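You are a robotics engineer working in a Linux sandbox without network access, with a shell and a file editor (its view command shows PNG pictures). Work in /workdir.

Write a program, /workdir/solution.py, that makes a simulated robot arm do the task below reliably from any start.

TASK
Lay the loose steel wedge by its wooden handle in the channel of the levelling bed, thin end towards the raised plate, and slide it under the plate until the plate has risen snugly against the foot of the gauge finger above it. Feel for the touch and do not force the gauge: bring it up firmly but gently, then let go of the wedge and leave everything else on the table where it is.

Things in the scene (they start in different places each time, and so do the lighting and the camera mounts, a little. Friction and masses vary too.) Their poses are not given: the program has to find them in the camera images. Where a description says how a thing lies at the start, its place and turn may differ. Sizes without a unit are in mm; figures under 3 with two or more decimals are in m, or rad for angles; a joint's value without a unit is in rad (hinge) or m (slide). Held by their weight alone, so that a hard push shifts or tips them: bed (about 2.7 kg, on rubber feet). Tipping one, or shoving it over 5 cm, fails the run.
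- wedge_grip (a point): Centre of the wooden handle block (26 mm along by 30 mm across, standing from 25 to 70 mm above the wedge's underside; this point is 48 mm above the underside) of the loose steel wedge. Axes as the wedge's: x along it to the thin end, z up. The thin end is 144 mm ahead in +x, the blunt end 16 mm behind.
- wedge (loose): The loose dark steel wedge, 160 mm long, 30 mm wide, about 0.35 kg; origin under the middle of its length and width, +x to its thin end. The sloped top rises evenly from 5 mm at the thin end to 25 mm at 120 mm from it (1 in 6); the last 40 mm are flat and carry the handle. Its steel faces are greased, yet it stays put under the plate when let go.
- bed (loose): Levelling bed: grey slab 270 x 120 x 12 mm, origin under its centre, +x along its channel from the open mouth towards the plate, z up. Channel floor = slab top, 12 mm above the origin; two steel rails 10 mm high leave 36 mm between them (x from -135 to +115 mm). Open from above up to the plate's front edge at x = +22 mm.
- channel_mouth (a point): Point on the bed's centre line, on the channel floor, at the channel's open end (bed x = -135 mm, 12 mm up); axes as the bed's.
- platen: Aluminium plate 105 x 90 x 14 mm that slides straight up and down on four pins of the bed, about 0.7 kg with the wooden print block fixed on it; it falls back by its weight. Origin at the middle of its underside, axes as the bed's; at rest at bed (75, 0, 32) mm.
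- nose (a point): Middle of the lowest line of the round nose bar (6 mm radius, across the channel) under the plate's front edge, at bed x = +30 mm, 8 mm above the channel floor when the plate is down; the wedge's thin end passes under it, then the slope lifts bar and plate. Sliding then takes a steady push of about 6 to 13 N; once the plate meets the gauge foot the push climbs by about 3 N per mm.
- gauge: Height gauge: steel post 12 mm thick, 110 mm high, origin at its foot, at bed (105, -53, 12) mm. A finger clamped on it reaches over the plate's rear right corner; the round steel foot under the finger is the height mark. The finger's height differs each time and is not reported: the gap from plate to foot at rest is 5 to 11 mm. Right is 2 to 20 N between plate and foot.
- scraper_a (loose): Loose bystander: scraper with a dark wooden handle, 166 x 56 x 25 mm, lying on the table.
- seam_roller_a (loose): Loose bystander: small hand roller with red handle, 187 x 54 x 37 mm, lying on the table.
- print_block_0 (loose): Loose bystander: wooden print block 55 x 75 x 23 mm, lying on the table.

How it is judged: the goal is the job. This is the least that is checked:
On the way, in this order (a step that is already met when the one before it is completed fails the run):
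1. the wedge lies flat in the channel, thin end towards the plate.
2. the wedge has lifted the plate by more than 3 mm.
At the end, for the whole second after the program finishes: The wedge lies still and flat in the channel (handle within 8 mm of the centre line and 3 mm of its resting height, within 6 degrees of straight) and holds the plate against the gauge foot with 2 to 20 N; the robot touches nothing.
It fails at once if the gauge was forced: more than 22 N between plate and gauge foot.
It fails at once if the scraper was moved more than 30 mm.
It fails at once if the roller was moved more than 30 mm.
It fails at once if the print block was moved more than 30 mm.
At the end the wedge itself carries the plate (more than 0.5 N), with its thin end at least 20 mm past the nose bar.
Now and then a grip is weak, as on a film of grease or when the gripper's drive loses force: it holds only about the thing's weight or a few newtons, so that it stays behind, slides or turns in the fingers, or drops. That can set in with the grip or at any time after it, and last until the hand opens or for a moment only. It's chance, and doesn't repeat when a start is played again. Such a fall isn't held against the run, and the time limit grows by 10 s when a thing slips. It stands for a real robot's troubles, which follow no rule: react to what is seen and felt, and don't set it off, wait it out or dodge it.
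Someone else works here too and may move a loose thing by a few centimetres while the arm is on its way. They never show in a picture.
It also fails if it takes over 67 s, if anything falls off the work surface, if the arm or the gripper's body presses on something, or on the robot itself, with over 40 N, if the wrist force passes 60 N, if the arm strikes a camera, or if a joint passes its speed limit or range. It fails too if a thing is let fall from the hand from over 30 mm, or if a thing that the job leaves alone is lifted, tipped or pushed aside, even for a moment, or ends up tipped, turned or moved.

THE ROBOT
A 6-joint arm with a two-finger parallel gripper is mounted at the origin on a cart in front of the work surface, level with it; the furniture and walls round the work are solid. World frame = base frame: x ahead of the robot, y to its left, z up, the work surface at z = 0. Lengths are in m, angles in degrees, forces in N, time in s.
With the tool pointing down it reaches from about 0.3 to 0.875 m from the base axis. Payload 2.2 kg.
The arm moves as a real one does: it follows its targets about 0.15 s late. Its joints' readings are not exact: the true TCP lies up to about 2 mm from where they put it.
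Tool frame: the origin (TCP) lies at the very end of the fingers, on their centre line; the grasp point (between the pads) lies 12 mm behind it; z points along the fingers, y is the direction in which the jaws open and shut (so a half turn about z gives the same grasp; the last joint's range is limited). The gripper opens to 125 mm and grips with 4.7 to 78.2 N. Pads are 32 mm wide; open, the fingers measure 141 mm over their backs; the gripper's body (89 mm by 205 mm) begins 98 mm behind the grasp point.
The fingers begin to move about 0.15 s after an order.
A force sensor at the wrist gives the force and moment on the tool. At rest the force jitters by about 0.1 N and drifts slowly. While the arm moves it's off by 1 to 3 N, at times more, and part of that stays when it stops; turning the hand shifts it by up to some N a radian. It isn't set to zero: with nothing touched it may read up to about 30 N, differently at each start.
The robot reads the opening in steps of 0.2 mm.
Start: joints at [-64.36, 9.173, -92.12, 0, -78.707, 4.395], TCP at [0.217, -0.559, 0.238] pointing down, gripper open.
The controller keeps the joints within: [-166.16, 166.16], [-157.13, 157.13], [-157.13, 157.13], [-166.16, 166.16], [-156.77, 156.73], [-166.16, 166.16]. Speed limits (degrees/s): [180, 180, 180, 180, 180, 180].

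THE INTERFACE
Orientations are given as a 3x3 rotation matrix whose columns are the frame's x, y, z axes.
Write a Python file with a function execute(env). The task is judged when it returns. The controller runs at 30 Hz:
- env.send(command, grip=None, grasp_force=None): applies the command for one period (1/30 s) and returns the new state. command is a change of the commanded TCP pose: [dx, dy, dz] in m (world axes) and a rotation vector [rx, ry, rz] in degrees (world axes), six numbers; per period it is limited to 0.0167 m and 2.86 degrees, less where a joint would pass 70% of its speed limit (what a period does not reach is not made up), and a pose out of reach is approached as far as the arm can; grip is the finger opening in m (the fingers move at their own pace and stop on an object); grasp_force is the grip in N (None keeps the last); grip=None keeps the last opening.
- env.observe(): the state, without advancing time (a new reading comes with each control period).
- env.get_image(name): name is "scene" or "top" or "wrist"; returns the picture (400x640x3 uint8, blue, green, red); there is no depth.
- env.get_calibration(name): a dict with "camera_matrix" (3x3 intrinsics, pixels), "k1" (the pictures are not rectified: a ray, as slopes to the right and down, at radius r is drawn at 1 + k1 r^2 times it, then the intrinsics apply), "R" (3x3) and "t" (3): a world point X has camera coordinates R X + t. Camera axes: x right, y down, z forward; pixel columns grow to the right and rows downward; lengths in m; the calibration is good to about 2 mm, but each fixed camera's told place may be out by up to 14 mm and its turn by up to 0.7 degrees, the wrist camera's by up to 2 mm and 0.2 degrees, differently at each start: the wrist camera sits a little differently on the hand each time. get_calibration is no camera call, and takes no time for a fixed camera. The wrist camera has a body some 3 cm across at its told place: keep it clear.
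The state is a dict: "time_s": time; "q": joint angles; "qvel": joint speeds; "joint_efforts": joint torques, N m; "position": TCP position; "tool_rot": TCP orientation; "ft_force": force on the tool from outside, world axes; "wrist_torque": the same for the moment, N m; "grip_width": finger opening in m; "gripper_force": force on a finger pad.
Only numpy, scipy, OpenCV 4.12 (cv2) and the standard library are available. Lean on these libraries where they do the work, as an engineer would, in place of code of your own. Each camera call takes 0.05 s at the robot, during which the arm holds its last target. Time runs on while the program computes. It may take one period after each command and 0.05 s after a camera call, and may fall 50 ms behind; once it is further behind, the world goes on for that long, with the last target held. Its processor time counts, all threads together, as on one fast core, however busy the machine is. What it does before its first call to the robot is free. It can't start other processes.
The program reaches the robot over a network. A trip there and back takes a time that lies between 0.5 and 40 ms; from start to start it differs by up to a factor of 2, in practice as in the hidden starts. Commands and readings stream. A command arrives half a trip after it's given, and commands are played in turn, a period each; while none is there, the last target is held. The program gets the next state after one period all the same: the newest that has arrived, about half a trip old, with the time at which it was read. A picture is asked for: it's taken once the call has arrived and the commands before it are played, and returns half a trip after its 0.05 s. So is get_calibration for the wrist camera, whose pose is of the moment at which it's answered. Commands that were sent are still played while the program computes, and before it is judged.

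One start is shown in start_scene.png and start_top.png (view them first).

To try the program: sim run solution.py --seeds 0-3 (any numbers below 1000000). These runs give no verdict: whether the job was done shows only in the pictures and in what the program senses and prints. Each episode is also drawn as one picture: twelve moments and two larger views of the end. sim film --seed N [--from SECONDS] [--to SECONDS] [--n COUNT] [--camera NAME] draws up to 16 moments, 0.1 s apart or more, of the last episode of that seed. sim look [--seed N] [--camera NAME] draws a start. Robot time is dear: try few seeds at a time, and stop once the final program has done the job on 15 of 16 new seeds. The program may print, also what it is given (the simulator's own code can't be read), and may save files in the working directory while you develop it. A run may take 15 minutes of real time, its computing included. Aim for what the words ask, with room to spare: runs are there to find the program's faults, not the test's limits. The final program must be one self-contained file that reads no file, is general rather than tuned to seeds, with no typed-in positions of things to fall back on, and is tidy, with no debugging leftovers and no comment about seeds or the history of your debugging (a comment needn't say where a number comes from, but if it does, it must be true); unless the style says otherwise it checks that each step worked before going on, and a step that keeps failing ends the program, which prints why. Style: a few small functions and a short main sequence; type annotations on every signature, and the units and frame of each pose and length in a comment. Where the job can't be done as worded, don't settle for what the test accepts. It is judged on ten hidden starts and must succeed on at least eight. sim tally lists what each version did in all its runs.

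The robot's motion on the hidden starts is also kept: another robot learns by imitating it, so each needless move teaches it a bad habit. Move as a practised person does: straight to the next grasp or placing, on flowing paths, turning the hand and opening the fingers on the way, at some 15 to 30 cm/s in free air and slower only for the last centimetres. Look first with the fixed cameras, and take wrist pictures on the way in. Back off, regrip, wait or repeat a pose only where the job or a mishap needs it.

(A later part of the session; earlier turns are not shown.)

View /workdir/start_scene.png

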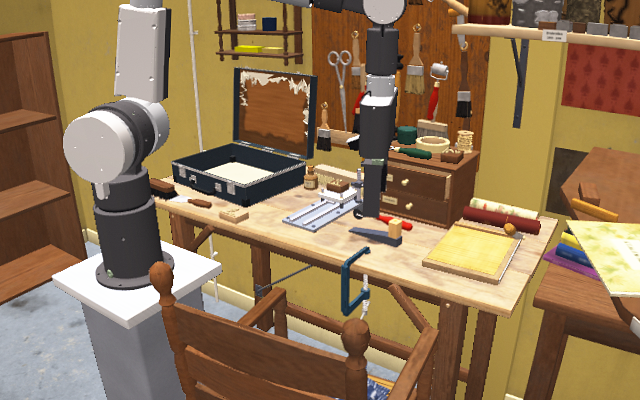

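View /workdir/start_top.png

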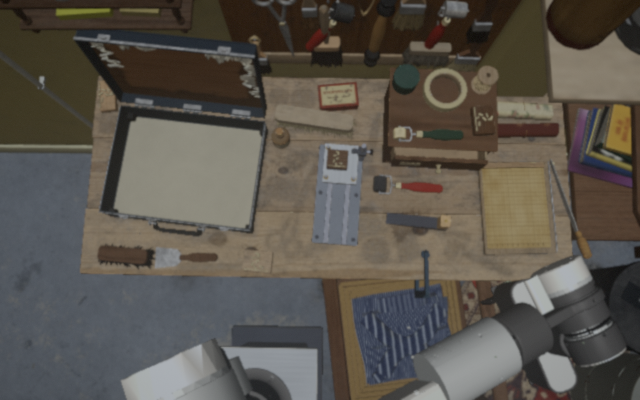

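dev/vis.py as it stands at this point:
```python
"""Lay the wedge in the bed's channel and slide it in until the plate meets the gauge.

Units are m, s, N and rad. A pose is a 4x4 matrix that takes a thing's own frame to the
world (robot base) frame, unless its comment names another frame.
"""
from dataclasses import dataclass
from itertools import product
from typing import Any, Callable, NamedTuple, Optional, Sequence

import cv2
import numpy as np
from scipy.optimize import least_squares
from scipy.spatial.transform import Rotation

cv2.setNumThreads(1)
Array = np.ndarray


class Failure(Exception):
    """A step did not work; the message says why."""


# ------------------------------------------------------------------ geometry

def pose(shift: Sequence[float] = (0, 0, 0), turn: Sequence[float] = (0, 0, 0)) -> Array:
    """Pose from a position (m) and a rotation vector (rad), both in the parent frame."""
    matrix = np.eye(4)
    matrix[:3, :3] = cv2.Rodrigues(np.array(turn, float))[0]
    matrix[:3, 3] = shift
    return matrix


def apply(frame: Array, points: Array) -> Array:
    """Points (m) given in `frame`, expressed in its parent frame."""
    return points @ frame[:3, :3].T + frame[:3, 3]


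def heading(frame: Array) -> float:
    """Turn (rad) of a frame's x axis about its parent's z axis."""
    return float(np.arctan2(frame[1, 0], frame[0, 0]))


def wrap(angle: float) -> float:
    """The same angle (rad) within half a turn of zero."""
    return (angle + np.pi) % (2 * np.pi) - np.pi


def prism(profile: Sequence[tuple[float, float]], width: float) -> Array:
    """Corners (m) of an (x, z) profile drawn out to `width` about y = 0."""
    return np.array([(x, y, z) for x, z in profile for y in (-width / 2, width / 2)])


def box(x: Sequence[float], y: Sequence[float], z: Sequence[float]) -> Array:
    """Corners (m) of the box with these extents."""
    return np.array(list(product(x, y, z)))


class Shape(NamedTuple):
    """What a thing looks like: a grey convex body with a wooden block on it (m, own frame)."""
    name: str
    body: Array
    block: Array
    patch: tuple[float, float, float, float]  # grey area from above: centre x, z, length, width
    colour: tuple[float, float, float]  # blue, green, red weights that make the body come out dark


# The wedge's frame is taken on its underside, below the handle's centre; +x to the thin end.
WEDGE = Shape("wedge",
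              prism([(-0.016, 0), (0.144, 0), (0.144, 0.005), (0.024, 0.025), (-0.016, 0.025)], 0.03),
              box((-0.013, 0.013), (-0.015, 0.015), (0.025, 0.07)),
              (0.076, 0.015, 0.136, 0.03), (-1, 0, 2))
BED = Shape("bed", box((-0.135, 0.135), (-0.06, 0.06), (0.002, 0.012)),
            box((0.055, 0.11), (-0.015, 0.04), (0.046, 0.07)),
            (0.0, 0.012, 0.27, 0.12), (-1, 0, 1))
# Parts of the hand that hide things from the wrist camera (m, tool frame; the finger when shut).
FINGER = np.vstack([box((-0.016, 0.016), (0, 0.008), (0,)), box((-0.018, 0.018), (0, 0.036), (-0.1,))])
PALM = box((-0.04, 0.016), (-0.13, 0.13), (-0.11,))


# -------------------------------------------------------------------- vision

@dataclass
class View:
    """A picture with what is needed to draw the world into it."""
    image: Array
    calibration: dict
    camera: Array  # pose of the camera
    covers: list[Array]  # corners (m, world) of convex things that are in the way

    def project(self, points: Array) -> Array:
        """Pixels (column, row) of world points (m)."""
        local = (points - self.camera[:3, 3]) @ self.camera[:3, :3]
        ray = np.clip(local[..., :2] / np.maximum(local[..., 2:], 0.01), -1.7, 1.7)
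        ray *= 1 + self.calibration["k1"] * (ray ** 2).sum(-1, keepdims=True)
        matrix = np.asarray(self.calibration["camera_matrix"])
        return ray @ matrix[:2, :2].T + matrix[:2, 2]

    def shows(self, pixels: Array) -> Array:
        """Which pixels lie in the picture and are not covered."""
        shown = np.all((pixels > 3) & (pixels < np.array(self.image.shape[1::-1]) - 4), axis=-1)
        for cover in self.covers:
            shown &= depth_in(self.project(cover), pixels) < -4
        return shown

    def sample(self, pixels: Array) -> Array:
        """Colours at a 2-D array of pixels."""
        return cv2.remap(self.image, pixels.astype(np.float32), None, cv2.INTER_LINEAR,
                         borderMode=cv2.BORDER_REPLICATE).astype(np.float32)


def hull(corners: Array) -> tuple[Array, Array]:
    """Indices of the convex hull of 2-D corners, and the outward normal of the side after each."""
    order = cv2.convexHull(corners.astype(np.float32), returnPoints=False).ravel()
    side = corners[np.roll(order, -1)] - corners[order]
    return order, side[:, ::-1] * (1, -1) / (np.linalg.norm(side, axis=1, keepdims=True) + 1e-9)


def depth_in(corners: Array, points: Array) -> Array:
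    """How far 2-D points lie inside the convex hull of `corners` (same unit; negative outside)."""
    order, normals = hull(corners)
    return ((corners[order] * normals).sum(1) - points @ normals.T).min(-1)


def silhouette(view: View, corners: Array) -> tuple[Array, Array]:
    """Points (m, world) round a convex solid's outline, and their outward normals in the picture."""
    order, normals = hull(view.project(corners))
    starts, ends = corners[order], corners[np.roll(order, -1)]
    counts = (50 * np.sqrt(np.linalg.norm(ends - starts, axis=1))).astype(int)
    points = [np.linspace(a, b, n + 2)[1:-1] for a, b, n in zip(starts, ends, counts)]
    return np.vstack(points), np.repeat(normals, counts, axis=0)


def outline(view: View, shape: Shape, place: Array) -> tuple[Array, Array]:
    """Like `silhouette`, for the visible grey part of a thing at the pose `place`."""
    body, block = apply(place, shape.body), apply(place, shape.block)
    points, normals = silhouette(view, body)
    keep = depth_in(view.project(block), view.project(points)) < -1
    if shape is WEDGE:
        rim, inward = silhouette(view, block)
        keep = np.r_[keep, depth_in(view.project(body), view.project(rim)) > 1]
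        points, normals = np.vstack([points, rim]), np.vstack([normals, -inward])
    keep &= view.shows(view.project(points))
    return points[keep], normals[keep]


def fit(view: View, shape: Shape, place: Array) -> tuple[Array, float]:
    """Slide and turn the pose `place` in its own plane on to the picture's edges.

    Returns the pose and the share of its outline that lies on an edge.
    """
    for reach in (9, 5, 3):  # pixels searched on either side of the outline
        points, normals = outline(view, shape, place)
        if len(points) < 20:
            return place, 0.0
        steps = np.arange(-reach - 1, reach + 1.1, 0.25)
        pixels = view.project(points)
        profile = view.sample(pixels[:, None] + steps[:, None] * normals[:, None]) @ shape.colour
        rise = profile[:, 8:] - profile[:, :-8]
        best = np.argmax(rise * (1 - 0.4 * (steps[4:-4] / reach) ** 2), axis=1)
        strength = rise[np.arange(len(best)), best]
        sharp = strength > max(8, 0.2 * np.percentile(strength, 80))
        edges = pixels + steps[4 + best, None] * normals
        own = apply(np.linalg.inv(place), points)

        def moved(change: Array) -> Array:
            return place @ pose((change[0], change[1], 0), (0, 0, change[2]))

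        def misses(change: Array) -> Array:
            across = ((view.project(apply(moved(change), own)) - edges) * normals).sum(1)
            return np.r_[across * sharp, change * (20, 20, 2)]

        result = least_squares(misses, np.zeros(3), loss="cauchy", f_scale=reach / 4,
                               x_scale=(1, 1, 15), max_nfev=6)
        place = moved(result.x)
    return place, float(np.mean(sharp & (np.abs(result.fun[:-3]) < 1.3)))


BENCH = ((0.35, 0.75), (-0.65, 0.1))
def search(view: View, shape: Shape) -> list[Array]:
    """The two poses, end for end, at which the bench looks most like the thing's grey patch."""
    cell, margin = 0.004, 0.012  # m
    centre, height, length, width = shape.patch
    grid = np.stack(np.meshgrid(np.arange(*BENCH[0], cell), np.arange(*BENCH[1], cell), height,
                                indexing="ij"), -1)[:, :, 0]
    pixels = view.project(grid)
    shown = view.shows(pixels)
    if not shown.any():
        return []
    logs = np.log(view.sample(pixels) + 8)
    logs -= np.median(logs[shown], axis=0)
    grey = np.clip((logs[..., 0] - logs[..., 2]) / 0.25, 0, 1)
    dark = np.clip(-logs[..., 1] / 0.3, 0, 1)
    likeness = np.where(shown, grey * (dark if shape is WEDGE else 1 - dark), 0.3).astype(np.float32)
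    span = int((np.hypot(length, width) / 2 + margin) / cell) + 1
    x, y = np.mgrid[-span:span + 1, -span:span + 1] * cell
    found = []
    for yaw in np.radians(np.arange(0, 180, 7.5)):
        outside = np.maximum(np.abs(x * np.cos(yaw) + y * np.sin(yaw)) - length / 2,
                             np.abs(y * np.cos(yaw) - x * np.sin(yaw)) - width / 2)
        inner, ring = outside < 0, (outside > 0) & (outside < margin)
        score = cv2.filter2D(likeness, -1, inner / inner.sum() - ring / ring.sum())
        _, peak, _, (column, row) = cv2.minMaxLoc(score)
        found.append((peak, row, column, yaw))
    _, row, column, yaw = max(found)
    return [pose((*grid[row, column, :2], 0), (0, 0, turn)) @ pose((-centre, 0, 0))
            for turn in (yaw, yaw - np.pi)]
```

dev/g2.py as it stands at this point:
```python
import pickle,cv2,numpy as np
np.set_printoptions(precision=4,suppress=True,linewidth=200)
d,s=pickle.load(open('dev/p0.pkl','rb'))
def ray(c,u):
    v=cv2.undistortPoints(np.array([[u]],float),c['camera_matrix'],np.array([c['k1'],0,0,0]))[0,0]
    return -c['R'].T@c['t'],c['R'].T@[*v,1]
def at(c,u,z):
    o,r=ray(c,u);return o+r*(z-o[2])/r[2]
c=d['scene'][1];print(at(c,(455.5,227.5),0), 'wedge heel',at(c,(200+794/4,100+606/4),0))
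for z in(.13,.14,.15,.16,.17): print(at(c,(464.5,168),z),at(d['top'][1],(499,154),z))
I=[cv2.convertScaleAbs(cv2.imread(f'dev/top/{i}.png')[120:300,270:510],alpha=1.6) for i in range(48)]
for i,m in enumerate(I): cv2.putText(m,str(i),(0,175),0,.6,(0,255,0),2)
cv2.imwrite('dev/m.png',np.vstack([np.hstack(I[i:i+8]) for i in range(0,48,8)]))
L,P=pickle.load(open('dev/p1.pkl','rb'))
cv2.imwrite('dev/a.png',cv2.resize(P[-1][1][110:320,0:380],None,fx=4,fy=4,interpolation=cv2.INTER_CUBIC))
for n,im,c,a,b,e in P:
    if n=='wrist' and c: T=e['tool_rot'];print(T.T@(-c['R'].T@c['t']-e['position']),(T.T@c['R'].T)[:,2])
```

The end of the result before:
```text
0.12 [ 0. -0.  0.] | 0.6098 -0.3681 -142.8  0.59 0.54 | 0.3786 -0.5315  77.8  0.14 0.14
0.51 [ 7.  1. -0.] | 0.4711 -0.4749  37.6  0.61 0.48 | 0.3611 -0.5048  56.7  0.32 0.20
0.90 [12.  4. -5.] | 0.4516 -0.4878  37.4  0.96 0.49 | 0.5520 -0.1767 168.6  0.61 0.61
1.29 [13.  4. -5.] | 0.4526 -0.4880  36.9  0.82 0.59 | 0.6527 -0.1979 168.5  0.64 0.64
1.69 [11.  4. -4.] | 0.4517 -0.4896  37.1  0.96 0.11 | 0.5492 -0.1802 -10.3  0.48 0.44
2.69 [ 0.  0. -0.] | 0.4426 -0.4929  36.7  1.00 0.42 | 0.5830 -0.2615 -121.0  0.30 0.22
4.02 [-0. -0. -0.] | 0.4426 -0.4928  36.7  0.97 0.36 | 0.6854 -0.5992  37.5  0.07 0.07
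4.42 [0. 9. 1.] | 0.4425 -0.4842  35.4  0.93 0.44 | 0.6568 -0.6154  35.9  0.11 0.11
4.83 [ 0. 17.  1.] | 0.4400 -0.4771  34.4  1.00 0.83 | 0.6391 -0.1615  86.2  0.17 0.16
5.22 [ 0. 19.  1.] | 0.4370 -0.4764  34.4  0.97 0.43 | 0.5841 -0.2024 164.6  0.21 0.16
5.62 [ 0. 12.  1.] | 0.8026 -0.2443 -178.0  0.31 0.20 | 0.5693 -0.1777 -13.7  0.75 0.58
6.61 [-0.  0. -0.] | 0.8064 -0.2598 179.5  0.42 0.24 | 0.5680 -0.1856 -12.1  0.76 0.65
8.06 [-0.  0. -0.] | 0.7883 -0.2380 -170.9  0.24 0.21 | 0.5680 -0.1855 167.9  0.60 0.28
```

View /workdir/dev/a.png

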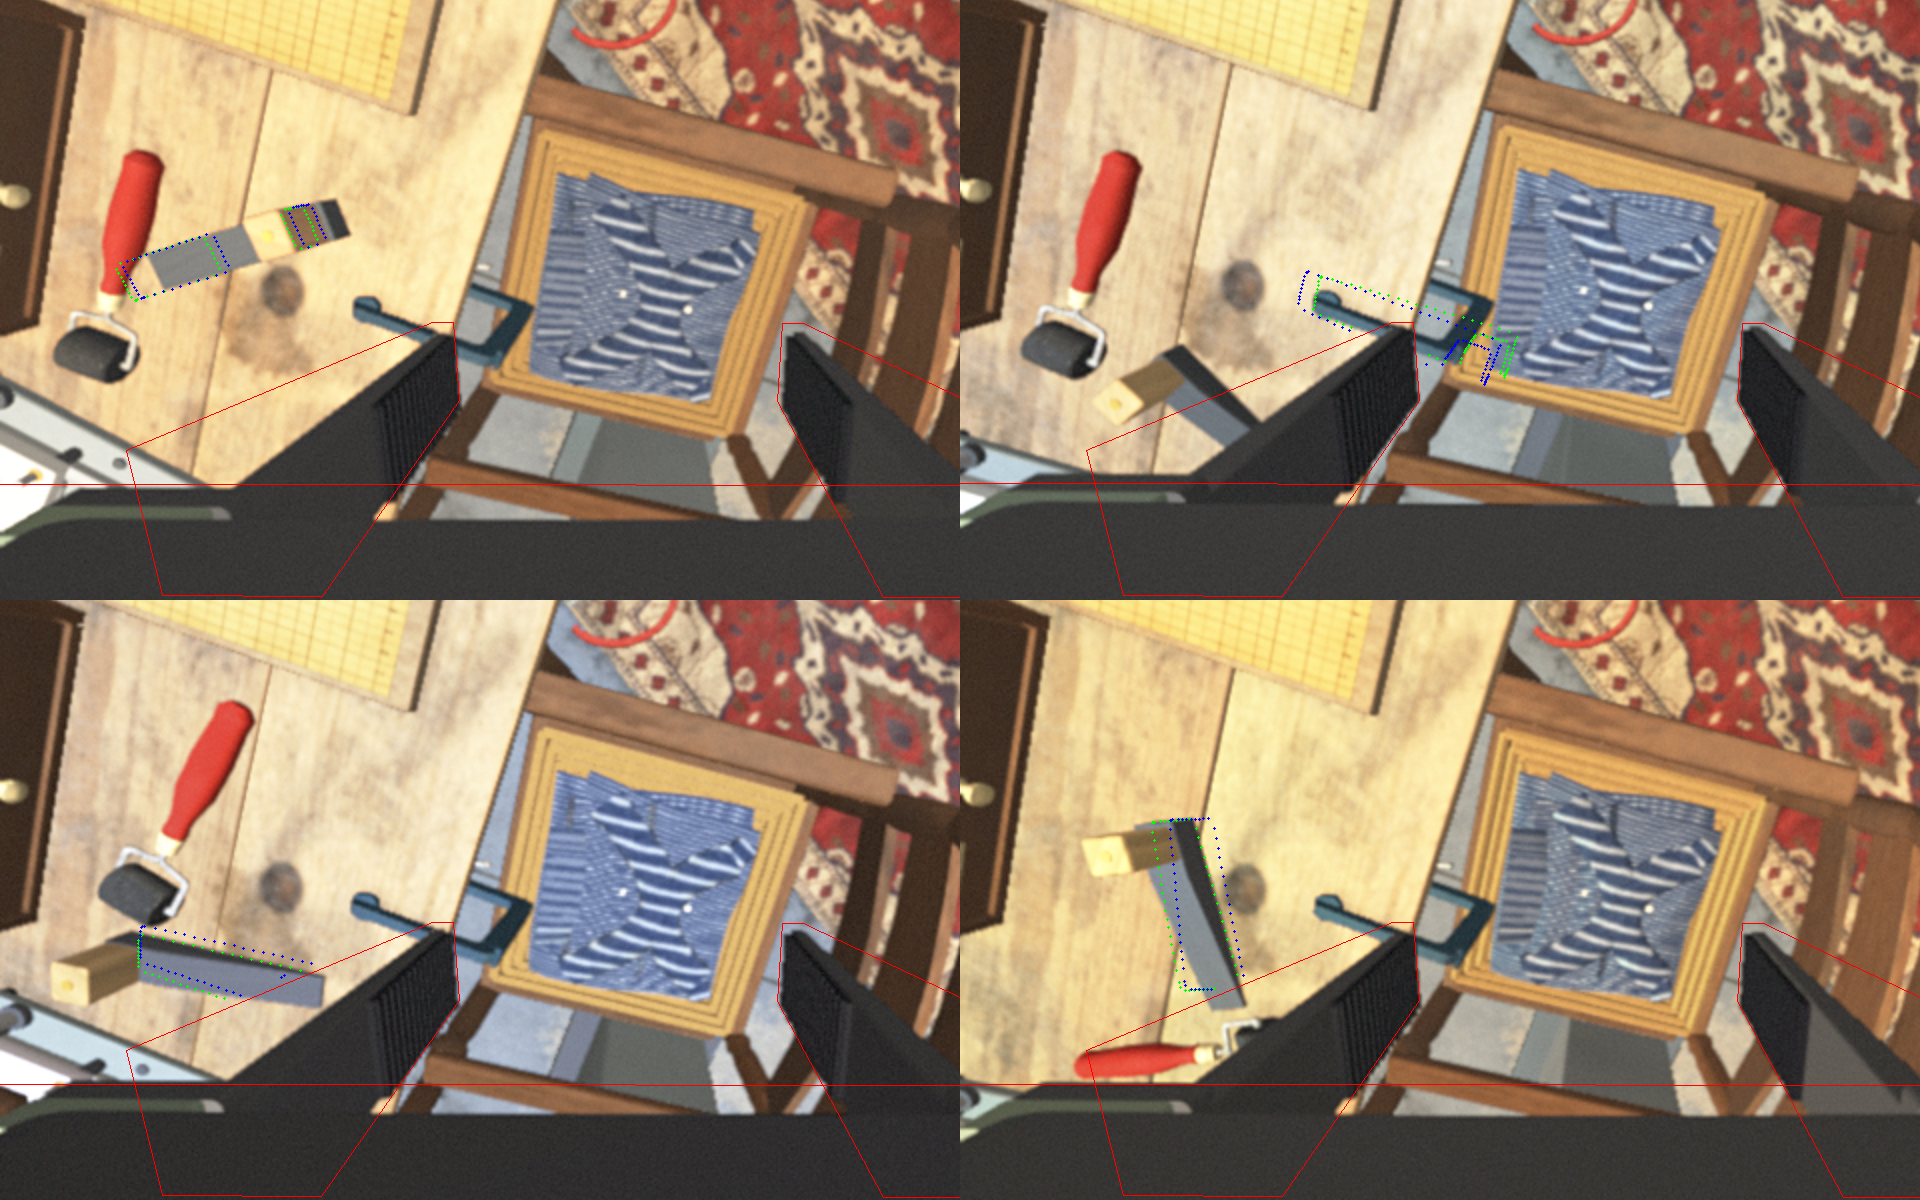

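```bash
cd /workdir; python3 -c "
import pickle,cv2,numpy as np
d,s=pickle.load(open('dev/p0.pkl','rb'));L,P=pickle.load(open('dev/p1.pkl','rb'))
f=lambda m:cv2.resize(((m/255.)**.55*255).astype('uint8'),(600,900),interpolation=cv2.INTER_CUBIC)
cv2.imwrite('dev/a.png',np.hstack([f(d['scene'][0][10:235,305:455]),f(P[14][1][30:255,220:370]),f(d['top'][0][190:400,470:610])]))"
```

View /workdir/dev/a.png

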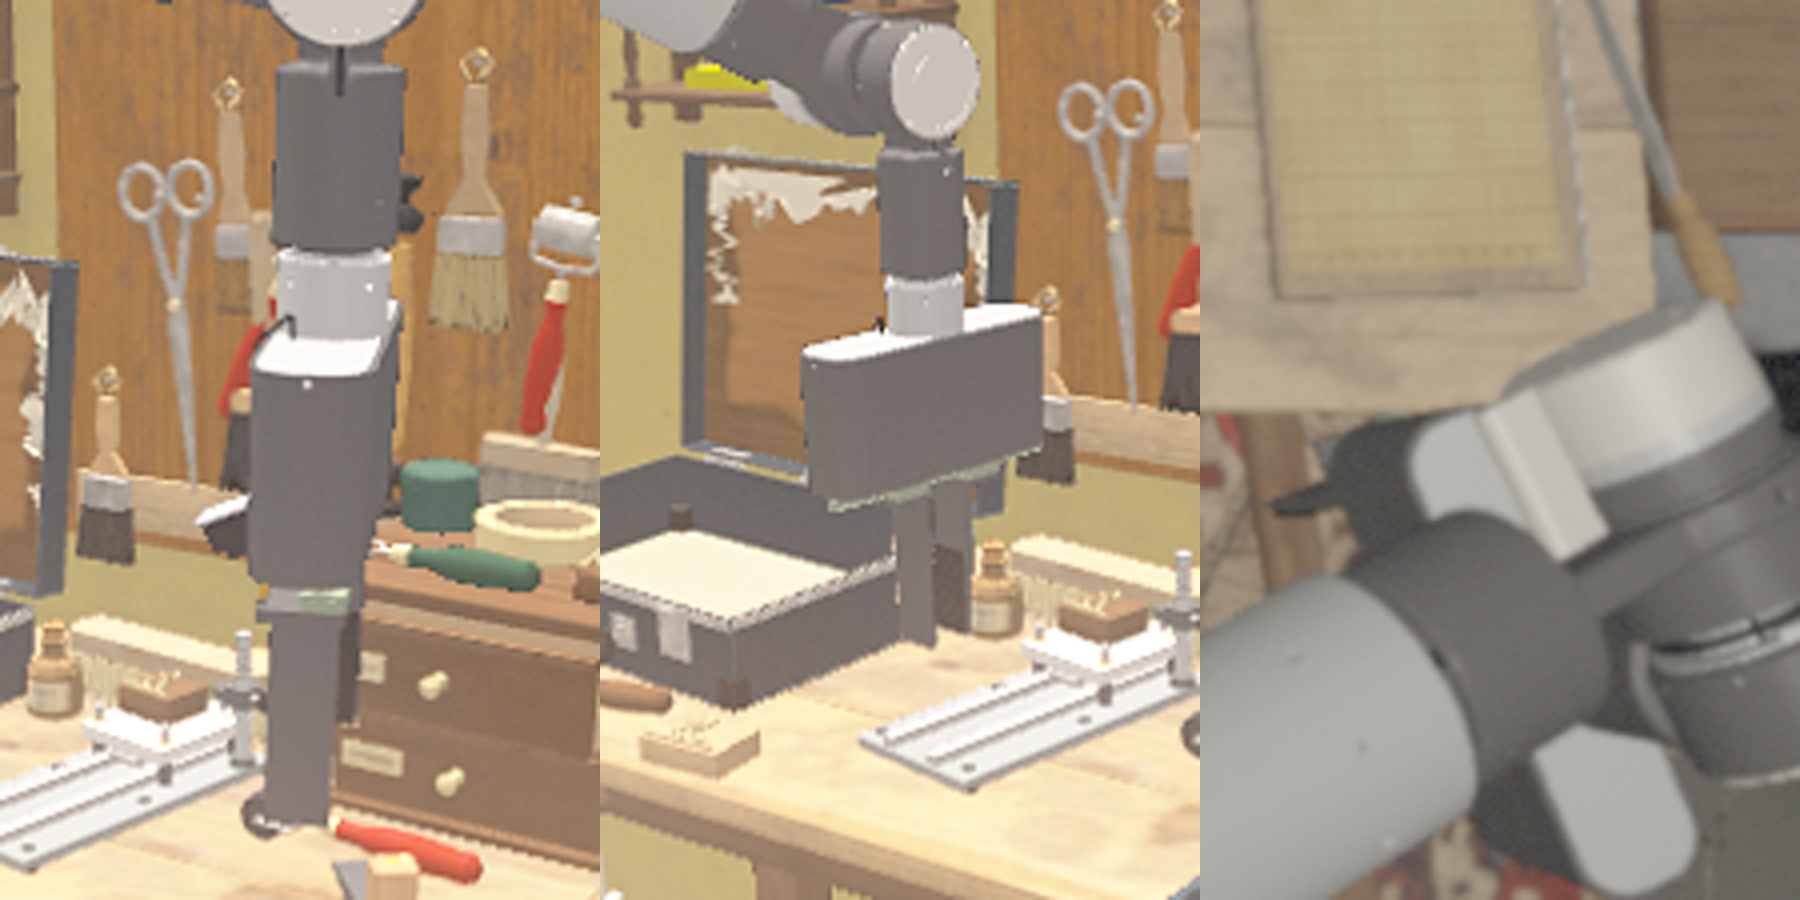

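```bash
cd /workdir; cat > solution.py <<'E'
"""Lay the wedge in the bed's channel and slide it in until the plate meets the gauge.

Units are m, s, N and rad. A pose is a 4x4 matrix that takes a thing's own frame to the
world (robot base) frame, unless its comment names another frame. The own frames are:
  hand:  origin at the TCP, x as the tool's, z from the fingertips up towards the wrist;
  wedge: origin on its underside below the handle's centre, x to the thin end, z up;
  bed:   origin under its centre, x along the channel towards the plate, z up.
A stance is a hand pose as six numbers: x, y, z (m, world) and yaw, pitch, roll (rad, ZYX).
"""
from dataclasses import dataclass
from itertools import product
from typing import Any, Callable, NamedTuple, Optional, Sequence

import cv2
import numpy as np
from numpy.linalg import inv, norm
from scipy.optimize import least_squares
from scipy.spatial.transform import Rotation

cv2.setNumThreads(1)
Array = np.ndarray


class Mishap(Exception):
    """A step did not work; the message says why."""


# ------------------------------------------------------------------ geometry

def pose(shift: Sequence[float] = (0, 0, 0), turn: Sequence[float] = (0, 0, 0)) -> Array:
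    """Pose from a position (m) and a rotation vector (rad), both in the parent frame."""
    matrix = np.eye(4)
    matrix[:3, :3] = cv2.Rodrigues(np.array(turn, float))[0]
    matrix[:3, 3] = shift
    return matrix


def apply(frame: Array, points: Array) -> Array:
    """Points (m) given in `frame`, expressed in its parent frame."""
    return points @ frame[:3, :3].T + frame[:3, 3]


def stance_pose(stance: Array) -> Array:
    """The hand's pose at a stance."""
    return pose(stance[:3], Rotation.from_euler("ZYX", stance[3:]).as_rotvec())


def arm_bearing(hand: Array) -> float:
    """The hand's yaw (rad, world) with the last joint at zero, near the pose `hand`."""
    x, y, _ = apply(hand, WRIST)
    return float(np.arctan2(y, x) + np.arcsin(ARM_OFFSET / np.hypot(x, y)))


def stance_of(hand: Array) -> Array:
    """The stance for a hand pose, its yaw wound the way that the last joint can reach."""
    yaw, pitch, roll = Rotation.from_matrix(hand[:3, :3]).as_euler("ZYX")
    yaw -= 2 * np.pi * round((yaw - arm_bearing(hand)) / (2 * np.pi))
    return np.array([*hand[:3, 3], yaw, pitch, roll])


def box(x: Sequence[float], y: Sequence[float], z: Sequence[float]) -> Array:
    """Every point (m) with these coordinates; for two of each, the corners of a box."""
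    return np.array(list(product(x, y, z)))


def hull(corners: Array) -> tuple[Array, Array]:
    """Indices of the convex hull of 2-D corners, and the outward normal of the side after each."""
    order = cv2.convexHull(corners.astype(np.float32), returnPoints=False).ravel()
    side = corners[np.roll(order, -1)] - corners[order]
    return order, side[:, ::-1] * (1, -1) / (norm(side, axis=1, keepdims=True) + 1e-9)


def depth_in(corners: Array, points: Array) -> Array:
    """How far 2-D points lie inside the convex hull of `corners` (same unit; negative outside)."""
    order, normals = hull(corners)
    return ((corners[order] * normals).sum(1) - points @ normals.T).min(-1)


def clearance(corners: Array, points: Array) -> float:
    """Gap (m) seen from above between a convex thing and the nearest of some points (m, world)."""
    return float(-depth_in(corners[:, :2], points[:, :2]).max())


# The robot.
PERIOD = 1 / 30  # s
START = np.array([0.217, -0.559, 0.238, np.radians(-68.755), 0, 0])  # stance commanded at the start
ARM_OFFSET = 0.046  # m from the base axis to the arm's plane
TWIST_LIMIT = np.radians(158)  # of the last joint, with a margin
SPEED, TURN_SPEED, RAMP = 0.26, np.radians(76), 0.4  # m/s, rad/s, s to get up to speed
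# Parts of the hand (m, hand frame); the finger as it is with the jaws shut.
WRIST = np.array([0, 0, 0.42])
PADS = np.array([0, 0, 0.012])
FINGER = np.vstack([box((-0.015, 0.015), (0, 0.008), (0,)), box((-0.015, 0.012), (0, 0.026), (0.1,))])
PALM = box((-0.04, 0.013), (-0.13, 0.13), (0.11,))
BODY_RIM = box((-0.032, 0, 0.032), np.linspace(-0.103, 0.103, 11), (0.11,))
# The fixed furniture (m, world): the bench's x and y range to search, and the chest to keep off.
BENCH = ((0.35, 0.72), (-0.62, 0.05))
CHEST = box((0.615, 0.9), (-0.575, -0.315), (0, 0.18))
# The wedge (m, wedge frame).
HEEL, TIP = -0.016, 0.144
STEEL = np.vstack([box((x,), (-0.015, 0.015), (z,)) for x, z in
                   [(HEEL, 0), (TIP, 0), (TIP, 0.005), (0.024, 0.025), (HEEL, 0.025)]])
HANDLE = box((-0.013, 0.013), (-0.015, 0.015), (0.025, 0.07))
GRIP_POINT = np.array([0, 0, 0.053])
# The bed (m, bed frame).
FLOOR, NOSE = 0.012, 0.03  # z of the channel floor, x of the nose bar
SLAB = box((-0.135, 0.135), (-0.06, 0.06), (0.002, FLOOR))
PLATE = np.vstack([box((0.0225, 0.1275), (-0.045, 0.045), (0.032, 0.046)),
                   box((0.05, 0.11), (-0.02, 0.04), (0.072,))])
PLATE_EDGE = box((0.0225,), np.linspace(-0.04, 0.04, 14), (0.046,))
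GAUGE = box((0.09, 0.12), (-0.068, -0.038), (FLOOR, 0.122))
# The job.
OPENING, GRIP_FORCE = 0.056, 60.0  # m, N
HOVER = 0.055  # m above the grip at which the hand comes in and leaves
LIFT = 0.055  # m between the bench and the carried wedge
LAID = pose((0.008 - TIP, 0, FLOOR))  # pose of the wedge when laid down, bed frame
TRIES = 4


# -------------------------------------------------------------------- vision

@dataclass
class View:
    """A picture with what is needed to draw the world into it."""
    image: Array
    calibration: dict
    camera: Array  # pose of the camera
    covers: list[Array]  # corners (m, world) of convex things that are in the way

    def project(self, points: Array) -> Array:
        """Pixels (column, row) of world points (m)."""
        local = (points - self.camera[:3, 3]) @ self.camera[:3, :3]
        ray = np.clip(local[..., :2] / np.maximum(local[..., 2:], 0.01), -1.7, 1.7)
        ray *= 1 + self.calibration["k1"] * (ray[..., :1] ** 2 + ray[..., 1:] ** 2)
        matrix = np.asarray(self.calibration["camera_matrix"])
        return ray @ matrix[:2, :2].T + matrix[:2, 2]

    def shows(self, pixels: Array, *covers: Array) -> Array:
        """Which pixels lie in the picture, clear of the view's own covers and of these."""
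        shown = np.all((pixels > 3) & (pixels < np.array(self.image.shape[1::-1]) - 4), axis=-1)
        for cover in (*self.covers, *covers):
            shown &= depth_in(self.project(cover), pixels) < -3
        return shown

    def sample(self, pixels: Array) -> Array:
        """Colours at a 2-D array of pixels."""
        return cv2.remap(self.image, pixels.astype(np.float32), None, cv2.INTER_LINEAR,
                         borderMode=cv2.BORDER_REPLICATE).astype(np.float32)


class Edges(NamedTuple):
    """Where a thing's edges should show in a picture."""
    points: Array  # m, world
    normals: Array  # unit vectors in the picture
    colours: Array  # blue, green, red weights whose sum rises along each normal


class Match(NamedTuple):
    """A thing's pose, and the share of its expected edges that the picture bears out."""
    place: Array
    support: float


Outline = Callable[[View, Array], Edges]


def silhouette(view: View, corners: Array) -> tuple[Array, Array]:
    """Points (m, world) round a convex solid's outline, and their outward normals in the picture."""
    order, normals = hull(view.project(corners))
    starts, ends = corners[order], corners[np.roll(order, -1)]
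    counts = (50 * np.sqrt(norm(ends - starts, axis=1))).astype(int)
    points = [np.linspace(a, b, n + 2)[1:-1] for a, b, n in zip(starts, ends, counts)]
    return np.vstack(points), np.repeat(normals, counts, axis=0)


def wedge_outline(view: View, wedge: Array) -> Edges:
    """Edges of the dark steel, against the ground and the handle, for the pose `wedge`."""
    steel, handle = apply(wedge, STEEL), apply(wedge, HANDLE)
    (outer, outward), (rim, off_handle) = silhouette(view, steel), silhouette(view, handle)
    points, normals = np.vstack([outer, rim]), np.vstack([outward, -off_handle])
    keep = view.shows(view.project(points)) & np.r_[
        depth_in(view.project(handle), view.project(outer)) < -1,
        depth_in(view.project(steel), view.project(rim)) > 1]
    return Edges(points[keep], normals[keep], np.tile((-1, 0, 2), (keep.sum(), 1)))


def bed_outline(view: View, bed: Array) -> Edges:
    """Edges of the grey slab against the wood, and the bright plate's front, for the pose `bed`."""
    outer, outward = silhouette(view, apply(bed, SLAB))
    front = apply(bed, PLATE_EDGE)
    side = view.project(front[-1]) - view.project(front[0])
    normals = np.vstack([outward, np.tile(side[::-1] * (-1, 1) / (norm(side) + 1e-9), (len(front), 1))])
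    colours = np.repeat([(-1, 0, 1), (0, 1, 0)], (len(outer), len(front)), axis=0)
    keep = np.r_[view.shows(view.project(outer), apply(bed, PLATE), apply(bed, GAUGE)),
                 view.shows(view.project(front))]
    return Edges(np.vstack([outer, front])[keep], normals[keep], colours[keep])


def snap(view: View, edges: Edges, reach: int) -> tuple[Array, Array]:
    """The sharpest pixel within `reach` pixels across each edge, and whether it is sharp enough."""
    steps = np.arange(-reach - 1, reach + 1.1, 0.25)
    pixels = view.project(edges.points)
    colours = view.sample(pixels[:, None] + steps[:, None] * edges.normals[:, None])
    profile = np.einsum("nsc,nc->ns", colours, edges.colours)
    rise = profile[:, 8:] - profile[:, :-8]
    best = np.argmax(rise * (1 - 0.4 * (steps[4:-4] / reach) ** 2), axis=1)
    strength = rise[np.arange(len(best)), best]
    return (pixels + steps[4 + best, None] * edges.normals,
            strength > max(8, 0.2 * np.percentile(strength, 80)))


def fit(view: View, outline: Outline, place: Array) -> Match:
    """Slide and turn the pose `place` in its own plane on to the picture's nearby edges."""
    for reach in (8, 5, 3):
        edges = outline(view, place)
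        if len(edges.points) < 25:
            return Match(place, 0.0)
        found, sharp = snap(view, edges, reach)
        own = apply(inv(place), edges.points)

        def moved(change: Array) -> Array:
            return place @ pose((change[0], change[1], 0), (0, 0, change[2]))

        def misses(change: Array) -> Array:
            across = ((view.project(apply(moved(change), own)) - found) * edges.normals).sum(1)
            return np.r_[across * sharp, change * (100, 100, 5)]

        result = least_squares(misses, np.zeros(3), loss="soft_l1" if reach > 5 else "cauchy",
                               x_scale=(1, 1, 15), max_nfev=8)
        place = moved(result.x)
    return Match(place, float(np.mean(sharp & (np.abs(result.fun[:-3]) < 1.5))))


def scan(view: View, outline: Outline, place: Array) -> Array:
    """The pose on a coarse grid round `place` whose outline has the most contrast."""
    shifts = box(*[np.arange(-0.06, 0.061, 0.0075)] * 2, (0,))  # m, world
    best = (-np.inf, place)
    for yaw in np.radians(np.arange(-21, 22, 7)):
        turned = place @ pose(turn=(0, 0, yaw))
        points, normals, colours = (part[::2] for part in outline(view, turned))
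        if len(points) == 0:
            continue
        pixels = view.project(points + shifts[:, None])
        step = view.sample(pixels + 5 * normals) - view.sample(pixels - 5 * normals)
        score = np.tanh(np.einsum("snc,nc->sn", step, colours) / 60).mean(1)
        if score.max() > best[0]:
            best = (score.max(), pose(shifts[score.argmax()]) @ turned)
    return best[1]


def track(view: View, outline: Outline, place: Array) -> Optional[Array]:
    """The pose of a thing last seen at the pose `place`, or None if the picture does not show it."""
    match = fit(view, outline, place)
    if match.support < 0.88:
        match = max(match, fit(view, outline, scan(view, outline, place)), key=lambda m: m.support)
    return match.place if match.support > 0.7 else None


def grey_patches(view: View, length: float, width: float, dark: bool) -> list[Array]:
    """Poses of the likeliest dark or light grey rectangles of this size (m) on the wooden bench."""
    cell, border = 0.004, 0.012  # m
    grid = np.stack(np.meshgrid(np.arange(*BENCH[0], cell), np.arange(*BENCH[1], cell), FLOOR,
                                indexing="ij"), -1)[:, :, 0]
    logs = np.log(view.sample(view.project(grid)) + 8)
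    logs -= np.median(logs, axis=(0, 1))
    shade = np.clip(-logs[..., 2] / 0.5, 0, 1)
    likeness = np.clip((logs[..., 0] - logs[..., 2]) / 0.2, 0, 1) * (shade if dark else 1 - shade)
    span = int((np.hypot(length, width) / 2 + border) / cell) + 1
    x, y = np.mgrid[-span:span + 1, -span:span + 1] * cell
    yaws, scores = np.radians(np.arange(0, 180, 7.5)), []
    for yaw in yaws:
        outside = np.maximum(np.abs(x * np.cos(yaw) + y * np.sin(yaw)) - length / 2,
                             np.abs(y * np.cos(yaw) - x * np.sin(yaw)) - width / 2)
        inner, ring = outside < 0, (outside > 0) & (outside < border)
        scores.append(cv2.filter2D(likeness, -1, inner / inner.sum() - ring / ring.sum()))
    score, turn, patches = np.max(scores, axis=0), yaws[np.argmax(scores, axis=0)], []
    enough = 0.7 * score.max()
    while score.max() >= enough and len(patches) < 6:
        column, row = cv2.minMaxLoc(score)[3]
        patches += [pose((*grid[row, column, :2], 0), (0, 0, turn[row, column] - end))
                    for end in (0, np.pi)]
        cv2.circle(score, (column, row), span, -1.0, -1)
    return patches


def find_wedge(view: View) -> Array:
    """The wedge's pose from an overhead view; the light handle tells its ends apart."""
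    def merit(match: Match) -> float:
        top = view.sample(view.project(apply(match.place, HANDLE[None, 1::2] * (0.5, 0.5, 1))))
        return match.support + 0.5 * top[..., 1].mean() / view.image[::8, ::8, 1].mean()

    matches = [fit(view, wedge_outline, patch @ pose((-0.076, 0, 0)))
               for patch in grey_patches(view, 0.136, 0.03, dark=True)]
    matches = [match for match in matches if match.support > 0.6]
    if not matches:
        raise Mishap("the wedge is not to be seen standing on the bench")
    return max(matches, key=merit).place


def find_bed(view: View) -> Array:
    """The bed's pose from an overhead view."""
    match = max((fit(view, bed_outline, patch) for patch in grey_patches(view, 0.27, 0.12, dark=False)),
                key=lambda m: m.support)
    if match.support < 0.6:
        raise Mishap("the bed is not to be seen")
    return match.place


# -------------------------------------------------------------------- motion

def progress(elapsed: Any, duration: float) -> Any:
    """Share of a move done after `elapsed` s: it speeds up smoothly, cruises and slows down."""
    times = np.linspace(0, duration, 80)
    middles = (times[1:] + times[:-1]) / 2
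    ramp = np.minimum(middles, duration - middles) / min(RAMP, duration / 2)
    way = np.r_[0, np.cumsum(np.sin(np.pi / 2 * np.minimum(ramp, 1)) ** 2)]
    return np.interp(elapsed, times, way / way[-1])


def move_time(change: Array) -> float:
    """Duration (s) of a change of stance in free air."""
    cruise = max(norm(change[:3]) / SPEED, norm(change[3:]) / TURN_SPEED)
    return float(cruise + RAMP if cruise > RAMP else max(2 * np.sqrt(cruise * RAMP), 0.2))


class Robot:
    """The arm, moved by strokes that may overlap so that its path flows, and its sensors."""

    def __init__(self, env: Any) -> None:
        self.env = env
        self.lens = env.get_calibration("wrist")
        self.state = env.observe()
        self.mount = inv(self.hand) @ self.camera_pose(self.lens)  # wrist camera, hand frame
        self.stance = START.copy()  # as commanded so far
        self.goal = START.copy()  # stance at which the strokes end
        self.clock = 0.0  # s of commands sent
        self.strokes: list[tuple[Array, float, float]] = []  # change of stance, start, duration
        self.opening = OPENING

    @staticmethod
    def camera_pose(calibration: dict) -> Array:
        """A camera's pose from its calibration."""
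        return inv(pose(calibration["t"], Rotation.from_matrix(calibration["R"]).as_rotvec()))

    @property
    def hand(self) -> Array:
        """The hand's measured pose."""
        hand = pose(self.state["position"])
        hand[:3, :3] = np.asarray(self.state["tool_rot"]) * (1, -1, -1)
        return hand

    @property
    def wrench(self) -> Array:
        """Force (N) and moment (N m) on the tool, world axes, with the sensor's offset."""
        return np.r_[self.state["ft_force"], self.state["wrist_torque"]]

    @property
    def remaining(self) -> float:
        """Time (s) until the last stroke ends."""
        return max((start + duration - self.clock for _, start, duration in self.strokes), default=0.0)

    def aim(self, goal: Array, duration: float = 0.0, delay: float = 0.0) -> None:
        """Add a stroke of at least `duration` s, due in `delay` s, that ends at the stance `goal`."""
        change = goal - self.goal
        self.strokes.append((change, self.clock + max(delay, 0), max(duration, move_time(change))))
        self.goal = goal.copy()

    def halt(self) -> None:
        """Drop the strokes and stay where the hand is."""
        self.strokes = []
        self.goal = stance_of(self.hand)

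    def tick(self) -> None:
        """Send one period's command."""
        self.clock += PERIOD
        self.strokes = [stroke for stroke in self.strokes if stroke[1] + stroke[2] > self.clock]
        step = self.goal - self.stance - sum(change * (1 - progress(self.clock - start, duration))
                                             for change, start, duration in self.strokes)
        step /= max(1, norm(step[:3]) / 0.014, norm(step[3:]) / np.radians(2.75))
        turn = stance_pose(self.stance + step)[:3, :3] @ stance_pose(self.stance)[:3, :3].T
        self.stance = self.stance + step
        self.state = self.env.send(np.r_[step[:3], Rotation.from_matrix(turn).as_rotvec(degrees=True)],
                                   grip=self.opening, grasp_force=GRIP_FORCE)

    def run(self, until: float = 0.0) -> None:
        """Play the strokes until `until` s of them remain; stop if the hand runs into something."""
        free = self.wrench[:3]
        while self.remaining > until:
            self.tick()
            if norm(self.wrench[:3] - free) > 12:
                self.halt()
                raise Mishap("the hand ran into something")
            free += 0.05 * (self.wrench[:3] - free)

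    def look_from_top(self) -> View:
        """A picture from the overhead camera."""
        calibration = self.env.get_calibration("top")
        return View(self.env.get_image("top"), calibration, self.camera_pose(calibration), [])

    def look(self) -> tuple[View, Array]:
        """A wrist picture, and the hand's pose at the moment it was taken."""
        before, asked = stance_of(self.hand), self.state["time_s"]
        image = self.env.get_image("wrist")
        self.state = self.env.observe()
        share = 1 - 0.05 / max(self.state["time_s"] - asked, 0.05)
        hand = stance_pose(before + share * (stance_of(self.hand) - before))
        finger = FINGER + (0, self.state["grip_width"] / 2, 0)
        covers = [apply(hand, part) for part in (finger, finger * (1, -1, 1), PALM)]
        return View(image, self.lens, hand @ self.mount, covers), hand


def raised(stance: Array, height: float) -> Array:
    """The stance `height` m higher."""
    return stance + (0, 0, height, 0, 0, 0)


# --------------------------------------------------------------------- steps

def choose_grip(stance: Array, wedge: Array, bed: Array) -> Array:
    """The hand's pose on the handle (wedge frame): clear of the chest, with the least turning."""
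    options = []
    for quarter, lean in product(range(4), np.radians((0, -15, 15, -25, 25, -35, 35))):
        grip = pose(GRIP_POINT, (0, 0, quarter * np.pi / 2)) @ pose(turn=(0, lean, 0)) @ pose(-PADS)
        hands = (wedge @ grip, bed @ LAID @ grip)
        yaws = [stance_of(hand)[3] for hand in hands]
        twist = max(abs(yaw - arm_bearing(hand)) for yaw, hand in zip(yaws, hands))
        if twist + 0.5 * abs(lean) < TWIST_LIMIT:
            crowding = max(0, 0.015 - clearance(CHEST, apply(hands[0], BODY_RIM)))
            turning = abs(yaws[0] - stance[3]) + abs(yaws[1] - yaws[0])
            options.append((turning + 4 * abs(lean) + 1.5 * (quarter % 2 == 0) + 400 * crowding, grip))
    return min(options, key=lambda option: option[0])[1]


def reach(robot: Robot, wedge: Array, bed: Array) -> Array:
    """Bring the open fingers round the handle, steering by wrist pictures; returns the wedge's pose."""
    grip = choose_grip(robot.stance, wedge, bed)
    robot.aim(raised(stance_of(wedge @ grip), HOVER))
    for ahead in (0.8, 0.2, 0.1, 0.0, 0.0):  # s before arrival at which to look
        robot.run(until=ahead)
        seen = track(robot.look()[0], wedge_outline, wedge)
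        if seen is None:
            continue
        surprise, wedge = norm(seen[:3, 3] - wedge[:3, 3]), seen
        if surprise > 0.008:
            grip = choose_grip(robot.stance, wedge, bed)
        robot.aim(raised(stance_of(wedge @ grip), HOVER), robot.remaining)
        if robot.remaining < 0.35:
            robot.aim(stance_of(wedge @ grip), 0.75)
            robot.run(until=0.1)
            return wedge
    raise Mishap("the wrist camera does not show the wedge where it was")


def grasp(robot: Robot, wedge: Array) -> Array:
    """Close on the handle of the wedge at pose `wedge`; returns its pose in the hand frame."""
    robot.opening = 0.0
    widths = []
    while len(widths) < 45 and (len(widths) < 10 or np.ptp(widths[-3:]) > 0.0003):
        robot.tick()
        widths.append(robot.state["grip_width"])
    if not 0.022 < widths[-1] < 0.034:
        raise Mishap(f"the fingers closed to {widths[-1] * 1000:.0f} mm, which is not the handle")
    view, hand = robot.look()
    seen = track(view, wedge_outline, wedge)
    return inv(hand) @ (wedge if seen is None else seen)


def carry(robot: Robot, held: Array, bed: Array) -> Array:
    """Take the wedge (pose `held`, hand frame) to just above the channel; returns the bed's pose."""
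    above = pose((0, 0, LIFT - FLOOR)) @ LAID @ inv(held)  # hand, bed frame
    robot.aim(raised(robot.goal, LIFT), 0.6)
    robot.aim(stance_of(bed @ above), delay=0.35)
    for ahead in (0.7, 0.2, 0.1, 0.0, 0.0):  # s before arrival at which to look
        robot.run(until=ahead)
        view, hand = robot.look()
        m = fit(view, wedge_outline, hand @ held)
        view.covers += [apply(hand @ held, STEEL), apply(hand @ held, HANDLE)]
        seen = track(view, bed_outline, bed)
        if seen is not None:
            bed = seen
            robot.aim(stance_of(bed @ above), robot.remaining)
            if robot.remaining < 0.35:
                return bed
    raise Mishap("the wrist camera does not show the bed where it was")


def lay(robot: Robot, held: Array, bed: Array) -> Array:
    """Lower the wedge until it rests on the channel floor; returns the wrench in free air."""
    robot.aim(raised(stance_of(bed @ LAID @ inv(held)), 0.003), 1.0)
    robot.run(until=0.15)
    readings = []
    for _ in range(40):
        robot.goal = raised(robot.goal, -0.008 * PERIOD)
        robot.tick()
        readings.append(robot.wrench)
        if len(readings) > 6 and robot.wrench[2] > np.median(readings[:-3], axis=0)[2] + 3:
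            return np.median(readings[:-3], axis=0)
    raise Mishap("no floor")


def slide(robot: Robot, held: Array, bed: Array, free: Array) -> None:
    pushes = []
    for i in range(900):
        force = (robot.wrench - free)[:3] @ bed[:3, :3]
        past = (inv(bed) @ robot.hand @ held)[0, 3] + TIP - NOSE
        if past > 0.028:
            pushes.append(-force[0])
        if past > 0.04 and np.mean(pushes[-3:]) > np.median(pushes) + 4 or -force[0] > 22:
            break
        speed = np.interp(past, (0.01, 0.035), (0.03, 0.006)) * min(1, i / 8)
        v = (speed, 0.0002 * force[1], 0.0002 * (force[2] - 6))
        robot.goal[:3] += bed[:3, :3] @ v * PERIOD
        robot.tick()
    for i in range(20):
        robot.tick()


def execute(env: Any) -> None:
    robot = Robot(env)
    view = robot.look_from_top()
    wedge, bed = find_wedge(view), find_bed(view)
    held = grasp(robot, reach(robot, wedge, bed))
    bed = carry(robot, held, bed)
    slide(robot, held, bed, lay(robot, held, bed))
    robot.opening = OPENING
    for i in range(20):
        robot.tick()
    robot.aim(raised(robot.goal, HOVER))
    robot.run()
    robot.look()
E
cat > dev/wrap.py <<'E'

import pickle as _p, time as _t, traceback as _tb, os as _os
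_exec=execute; _LOG={'S':[],'I':[],'C':[]}
class _Env:
    def __init__(s,e): s.e=e
    def __getattr__(s,n): return getattr(s.e,n)
    def send(s,c,**k):
        r=s.e.send(c,**k); _LOG['S'].append((np.array(c),k,r)); return r
    def get_image(s,n):
        im=s.e.get_image(n); _LOG['I'].append((n,s.e.observe()['time_s'],im)); return im
def _f(x):
    if isinstance(x,np.ndarray) and x.shape==(4,4): return '(%.1f %.1f %.1f | %.1f %.1f %.1f)'%(*x[:3,3]*1e3,*Rotation.from_matrix(x[:3,:3]).as_euler('ZYX',degrees=True))
    if isinstance(x,tuple): return ' '.join(_f(y) for y in x)
    if isinstance(x,(float,np.ndarray)): return str(np.round(x,3))
    return str(x)
def _raw(x):
    if isinstance(x,View): return dict(image=x.image,calibration=x.calibration,camera=x.camera,covers=list(x.covers))
    if isinstance(x,tuple): return tuple(_raw(y) for y in x)
    if isinstance(x,np.ndarray): return x.copy()
    if isinstance(x,(float,int,type(None))): return x
    return getattr(x,'__name__',None)
def execute(env):
    depth=[0]
    def w(n):
        f=globals()[n]
        def g(*a,**k):
            t=_t.process_time();t0=env.observe()['time_s']; vis=n in('track','fit','find_wedge','find_bed','scan','locate'); depth[0]+=vis
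            try: r=f(*a,**k)
            finally: depth[0]-=vis
            t1=env.observe()['time_s']
            _LOG['C'].append((n,t0,t1,_raw(a),_raw(r)))
            if not depth[0]:
                sup=[round(c[4][1],2) for c in _LOG['C'][-4:] if c[0]=='fit' and c[3][0]['image'] is a[0].image and c[3][1]==a[1].__name__] if n=='track' else ''
                _LOG.setdefault('T',[]).append('%.2f %s %s %s %s'%(t1,n,_f(r),sup,'%.0fms'%((_t.process_time()-t)*1e3) if vis else ''))
            return r
        globals()[n]=g
    for n in 'track fit find_wedge find_bed choose_grip reach grasp carry lay slide release check_hold locate inspect recover detour'.split():
        if n in globals(): w(n)
    try: _exec(_Env(env))
    except Exception: print(_tb.format_exc()[-600:])
    finally: _p.dump(_LOG,open('/workdir/dev/log/last.pkl','wb'))
E
mkdir -p dev/log; cat > dev/run.sh <<'E'
cd /workdir; cat solution.py ${EXTRA:-/dev/null} dev/wrap.py > dev/logged.py
for s in "$@"; do sim run dev/logged.py --seeds $s | grep -v '^1 run'; mv dev/log/last.pkl dev/log/$s.pkl; [ -z "$Q" ] && python3 -c "
import pickle;print('\n'.join(pickle.load(open('dev/log/$s.pkl','rb'))['T']))"; done; true
E
cat > dev/t3.py <<'E'
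import sys,pickle,time,glob;sys.path.insert(0,'.')
from solution import *
d,s=pickle.load(open('dev/p0.pkl','rb'));c=d['top'][1]
f=lambda x:'(%.0f %.0f|%.0f %.0f)'%(*x[:2,3]*1e3,*Rotation.from_matrix(x[:3,:3]).as_euler('ZYX',degrees=True)[:2])
V=[(i,View(cv2.imread(f'dev/top/{i}.png'),c,Robot.camera_pose(c),[]),None) for i in range(48)]
for n in sorted(glob.glob('dev/cap/*')):
    d,s=pickle.load(open(n,'rb'));T=pose(s['position']);T[:3,:3]=s['tool_rot']*(1,-1,-1);fi=FINGER+(0,.0625,0)
    V.append((n,View(*d['top'],Robot.camera_pose(d['top'][1]),[]),View(*d['wrist'],Robot.camera_pose(d['wrist'][1]),[apply(T,x) for x in(fi,fi*(1,-1,1),PALM)])))
for i,v,wv in V:
    t=time.time();w,b=find_wedge(v),find_bed(v);t1=time.time();g=choose_grip(START,w,b);t2=time.time()
    r=track(wv,wedge_outline,w) if wv else None
    print(i,f(w),f(b),f(g),'%.0f'%(1e3*clearance(CHEST,apply(w@g,BODY_RIM))),np.degrees([stance_of(w@g)[3],stance_of(b@LAID@g)[3]]).round(),'%.3f %.3f %.3f'%(t1-t,t2-t1,time.time()-t2),r is not None and f(r))
E
OMP_NUM_THREADS=1 python3 dev/t3.py
```

```text
0 (449 -497|37 0) (575 -190|-13 0) (0 0|-90 0) 65 [ -53. -103.] 0.129 0.006 0.000 False
1 (526 -379|-129 0) (595 -109|12 0) (0 3|90 -15) 20 [-39. 102.] 0.108 0.005 0.000 False
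2 (534 -290|-160 0) (553 -169|-9 0) (0 0|90 0) 16 [-70.  81.] 0.104 0.005 0.000 False
3 (399 -285|-6 0) (552 -139|3 0) (0 0|-90 0) 110 [-96. -87.] 0.105 0.006 0.000 False
4 (557 -294|-93 0) (560 -146|-9 0) (0 0|90 0) 26 [-3. 81.] 0.109 0.005 0.000 False
5 (390 -362|-21 0) (545 -155|-4 0) (0 0|-90 0) 118 [-111.  -94.] 0.107 0.006 0.000 False
6 (527 -408|-134 0) (564 -129|-5 0) (0 5|90 -25) 25 [-44.  85.] 0.110 0.005 0.000 False
7 (396 -272|8 0) (568 -105|-6 0) (0 0|-90 0) 113 [-82. -96.] 0.108 0.006 0.000 False
8 (461 -302|-17 0) (541 -97|13 0) (0 0|-90 0) 47 [-107.  -77.] 0.108 0.006 0.000 False
9 (524 -352|-103 0) (560 -178|-9 0) (0 0|90 0) 41 [-13.  81.] 0.130 0.005 0.000 False
10 (567 -376|-99 0) (550 -147|4 0) (0 3|90 -15) 30 [-9. 94.] 0.110 0.005 0.000 False
11 (564 -394|-140 0) (524 -175|-13 0) (0 7|90 -35) 8 [-50.  77.] 0.130 0.005 0.000 False
12 (566 -352|-120 0) (565 -118|-10 0) (0 3|90 -15) 14 [-30.  80.] 0.107 0.005 0.000 False
13 (407 -325|-25 0) (568 -170|-5 0) (0 0|-90 0) 101 [-115.  -95.] 0.110 0.006 0.000 False
14 (474 -368|-78 0) (576 -136|-3 0) (0 0|90 0) 88 [12. 87.] 0.110 0.006 0.000 False
15 (512 -474|110 0) (579 -163|-15 0) (0 0|-90 0) 37 [  20. -105.] 0.113 0.005 0.000 False
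16 (456 -458|-22 0) (545 -199|-2 0) (0 0|-90 0) 52 [-112.  -92.] 0.114 0.006 0.000 False
17 (483 -329|-70 0) (569 -158|-2 0) (0 0|0 0) 24 [-70.  -2.] 0.115 0.005 0.000 False
18 (403 -220|-29 0) (574 -152|-14 0) (0 0|-90 0) 106 [-119. -104.] 0.105 0.006 0.000 False
19 (541 -413|131 0) (557 -161|-11 0) (-0 -5|-90 -25) 16 [  41. -101.] 0.111 0.005 0.000 False
20 (420 -391|-4 0) (572 -164|-4 0) (0 0|-90 0) 90 [-94. -94.] 0.134 0.006 0.000 False
21 (517 -247|-134 0) (536 -123|-12 0) (0 0|90 0) 61 [-44.  78.] 0.132 0.005 0.000 False
22 (481 -321|-64 0) (515 -187|3 0) (0 0|-90 0) 61 [-154.  -87.] 0.129 0.006 0.000 False
23 (452 -213|-97 0) (596 -128|-11 0) (0 0|90 0) 128 [-7. 79.] 0.112 0.006 0.000 False
Traceback (most recent call last):
  File "/workdir/dev/t3.py", line 10, in <module>
    t=time.time();w,b=find_wedge(v),find_bed(v);t1=time.time();g=choose_grip(START,w,b);t2=time.time()
                                    ~~~~~~~~^^^
  File "/workdir/solution.py", line 305, in find_bed
    raise Mishap("the bed is not to be seen")
solution.Mishap: the bed is not to be seen
```

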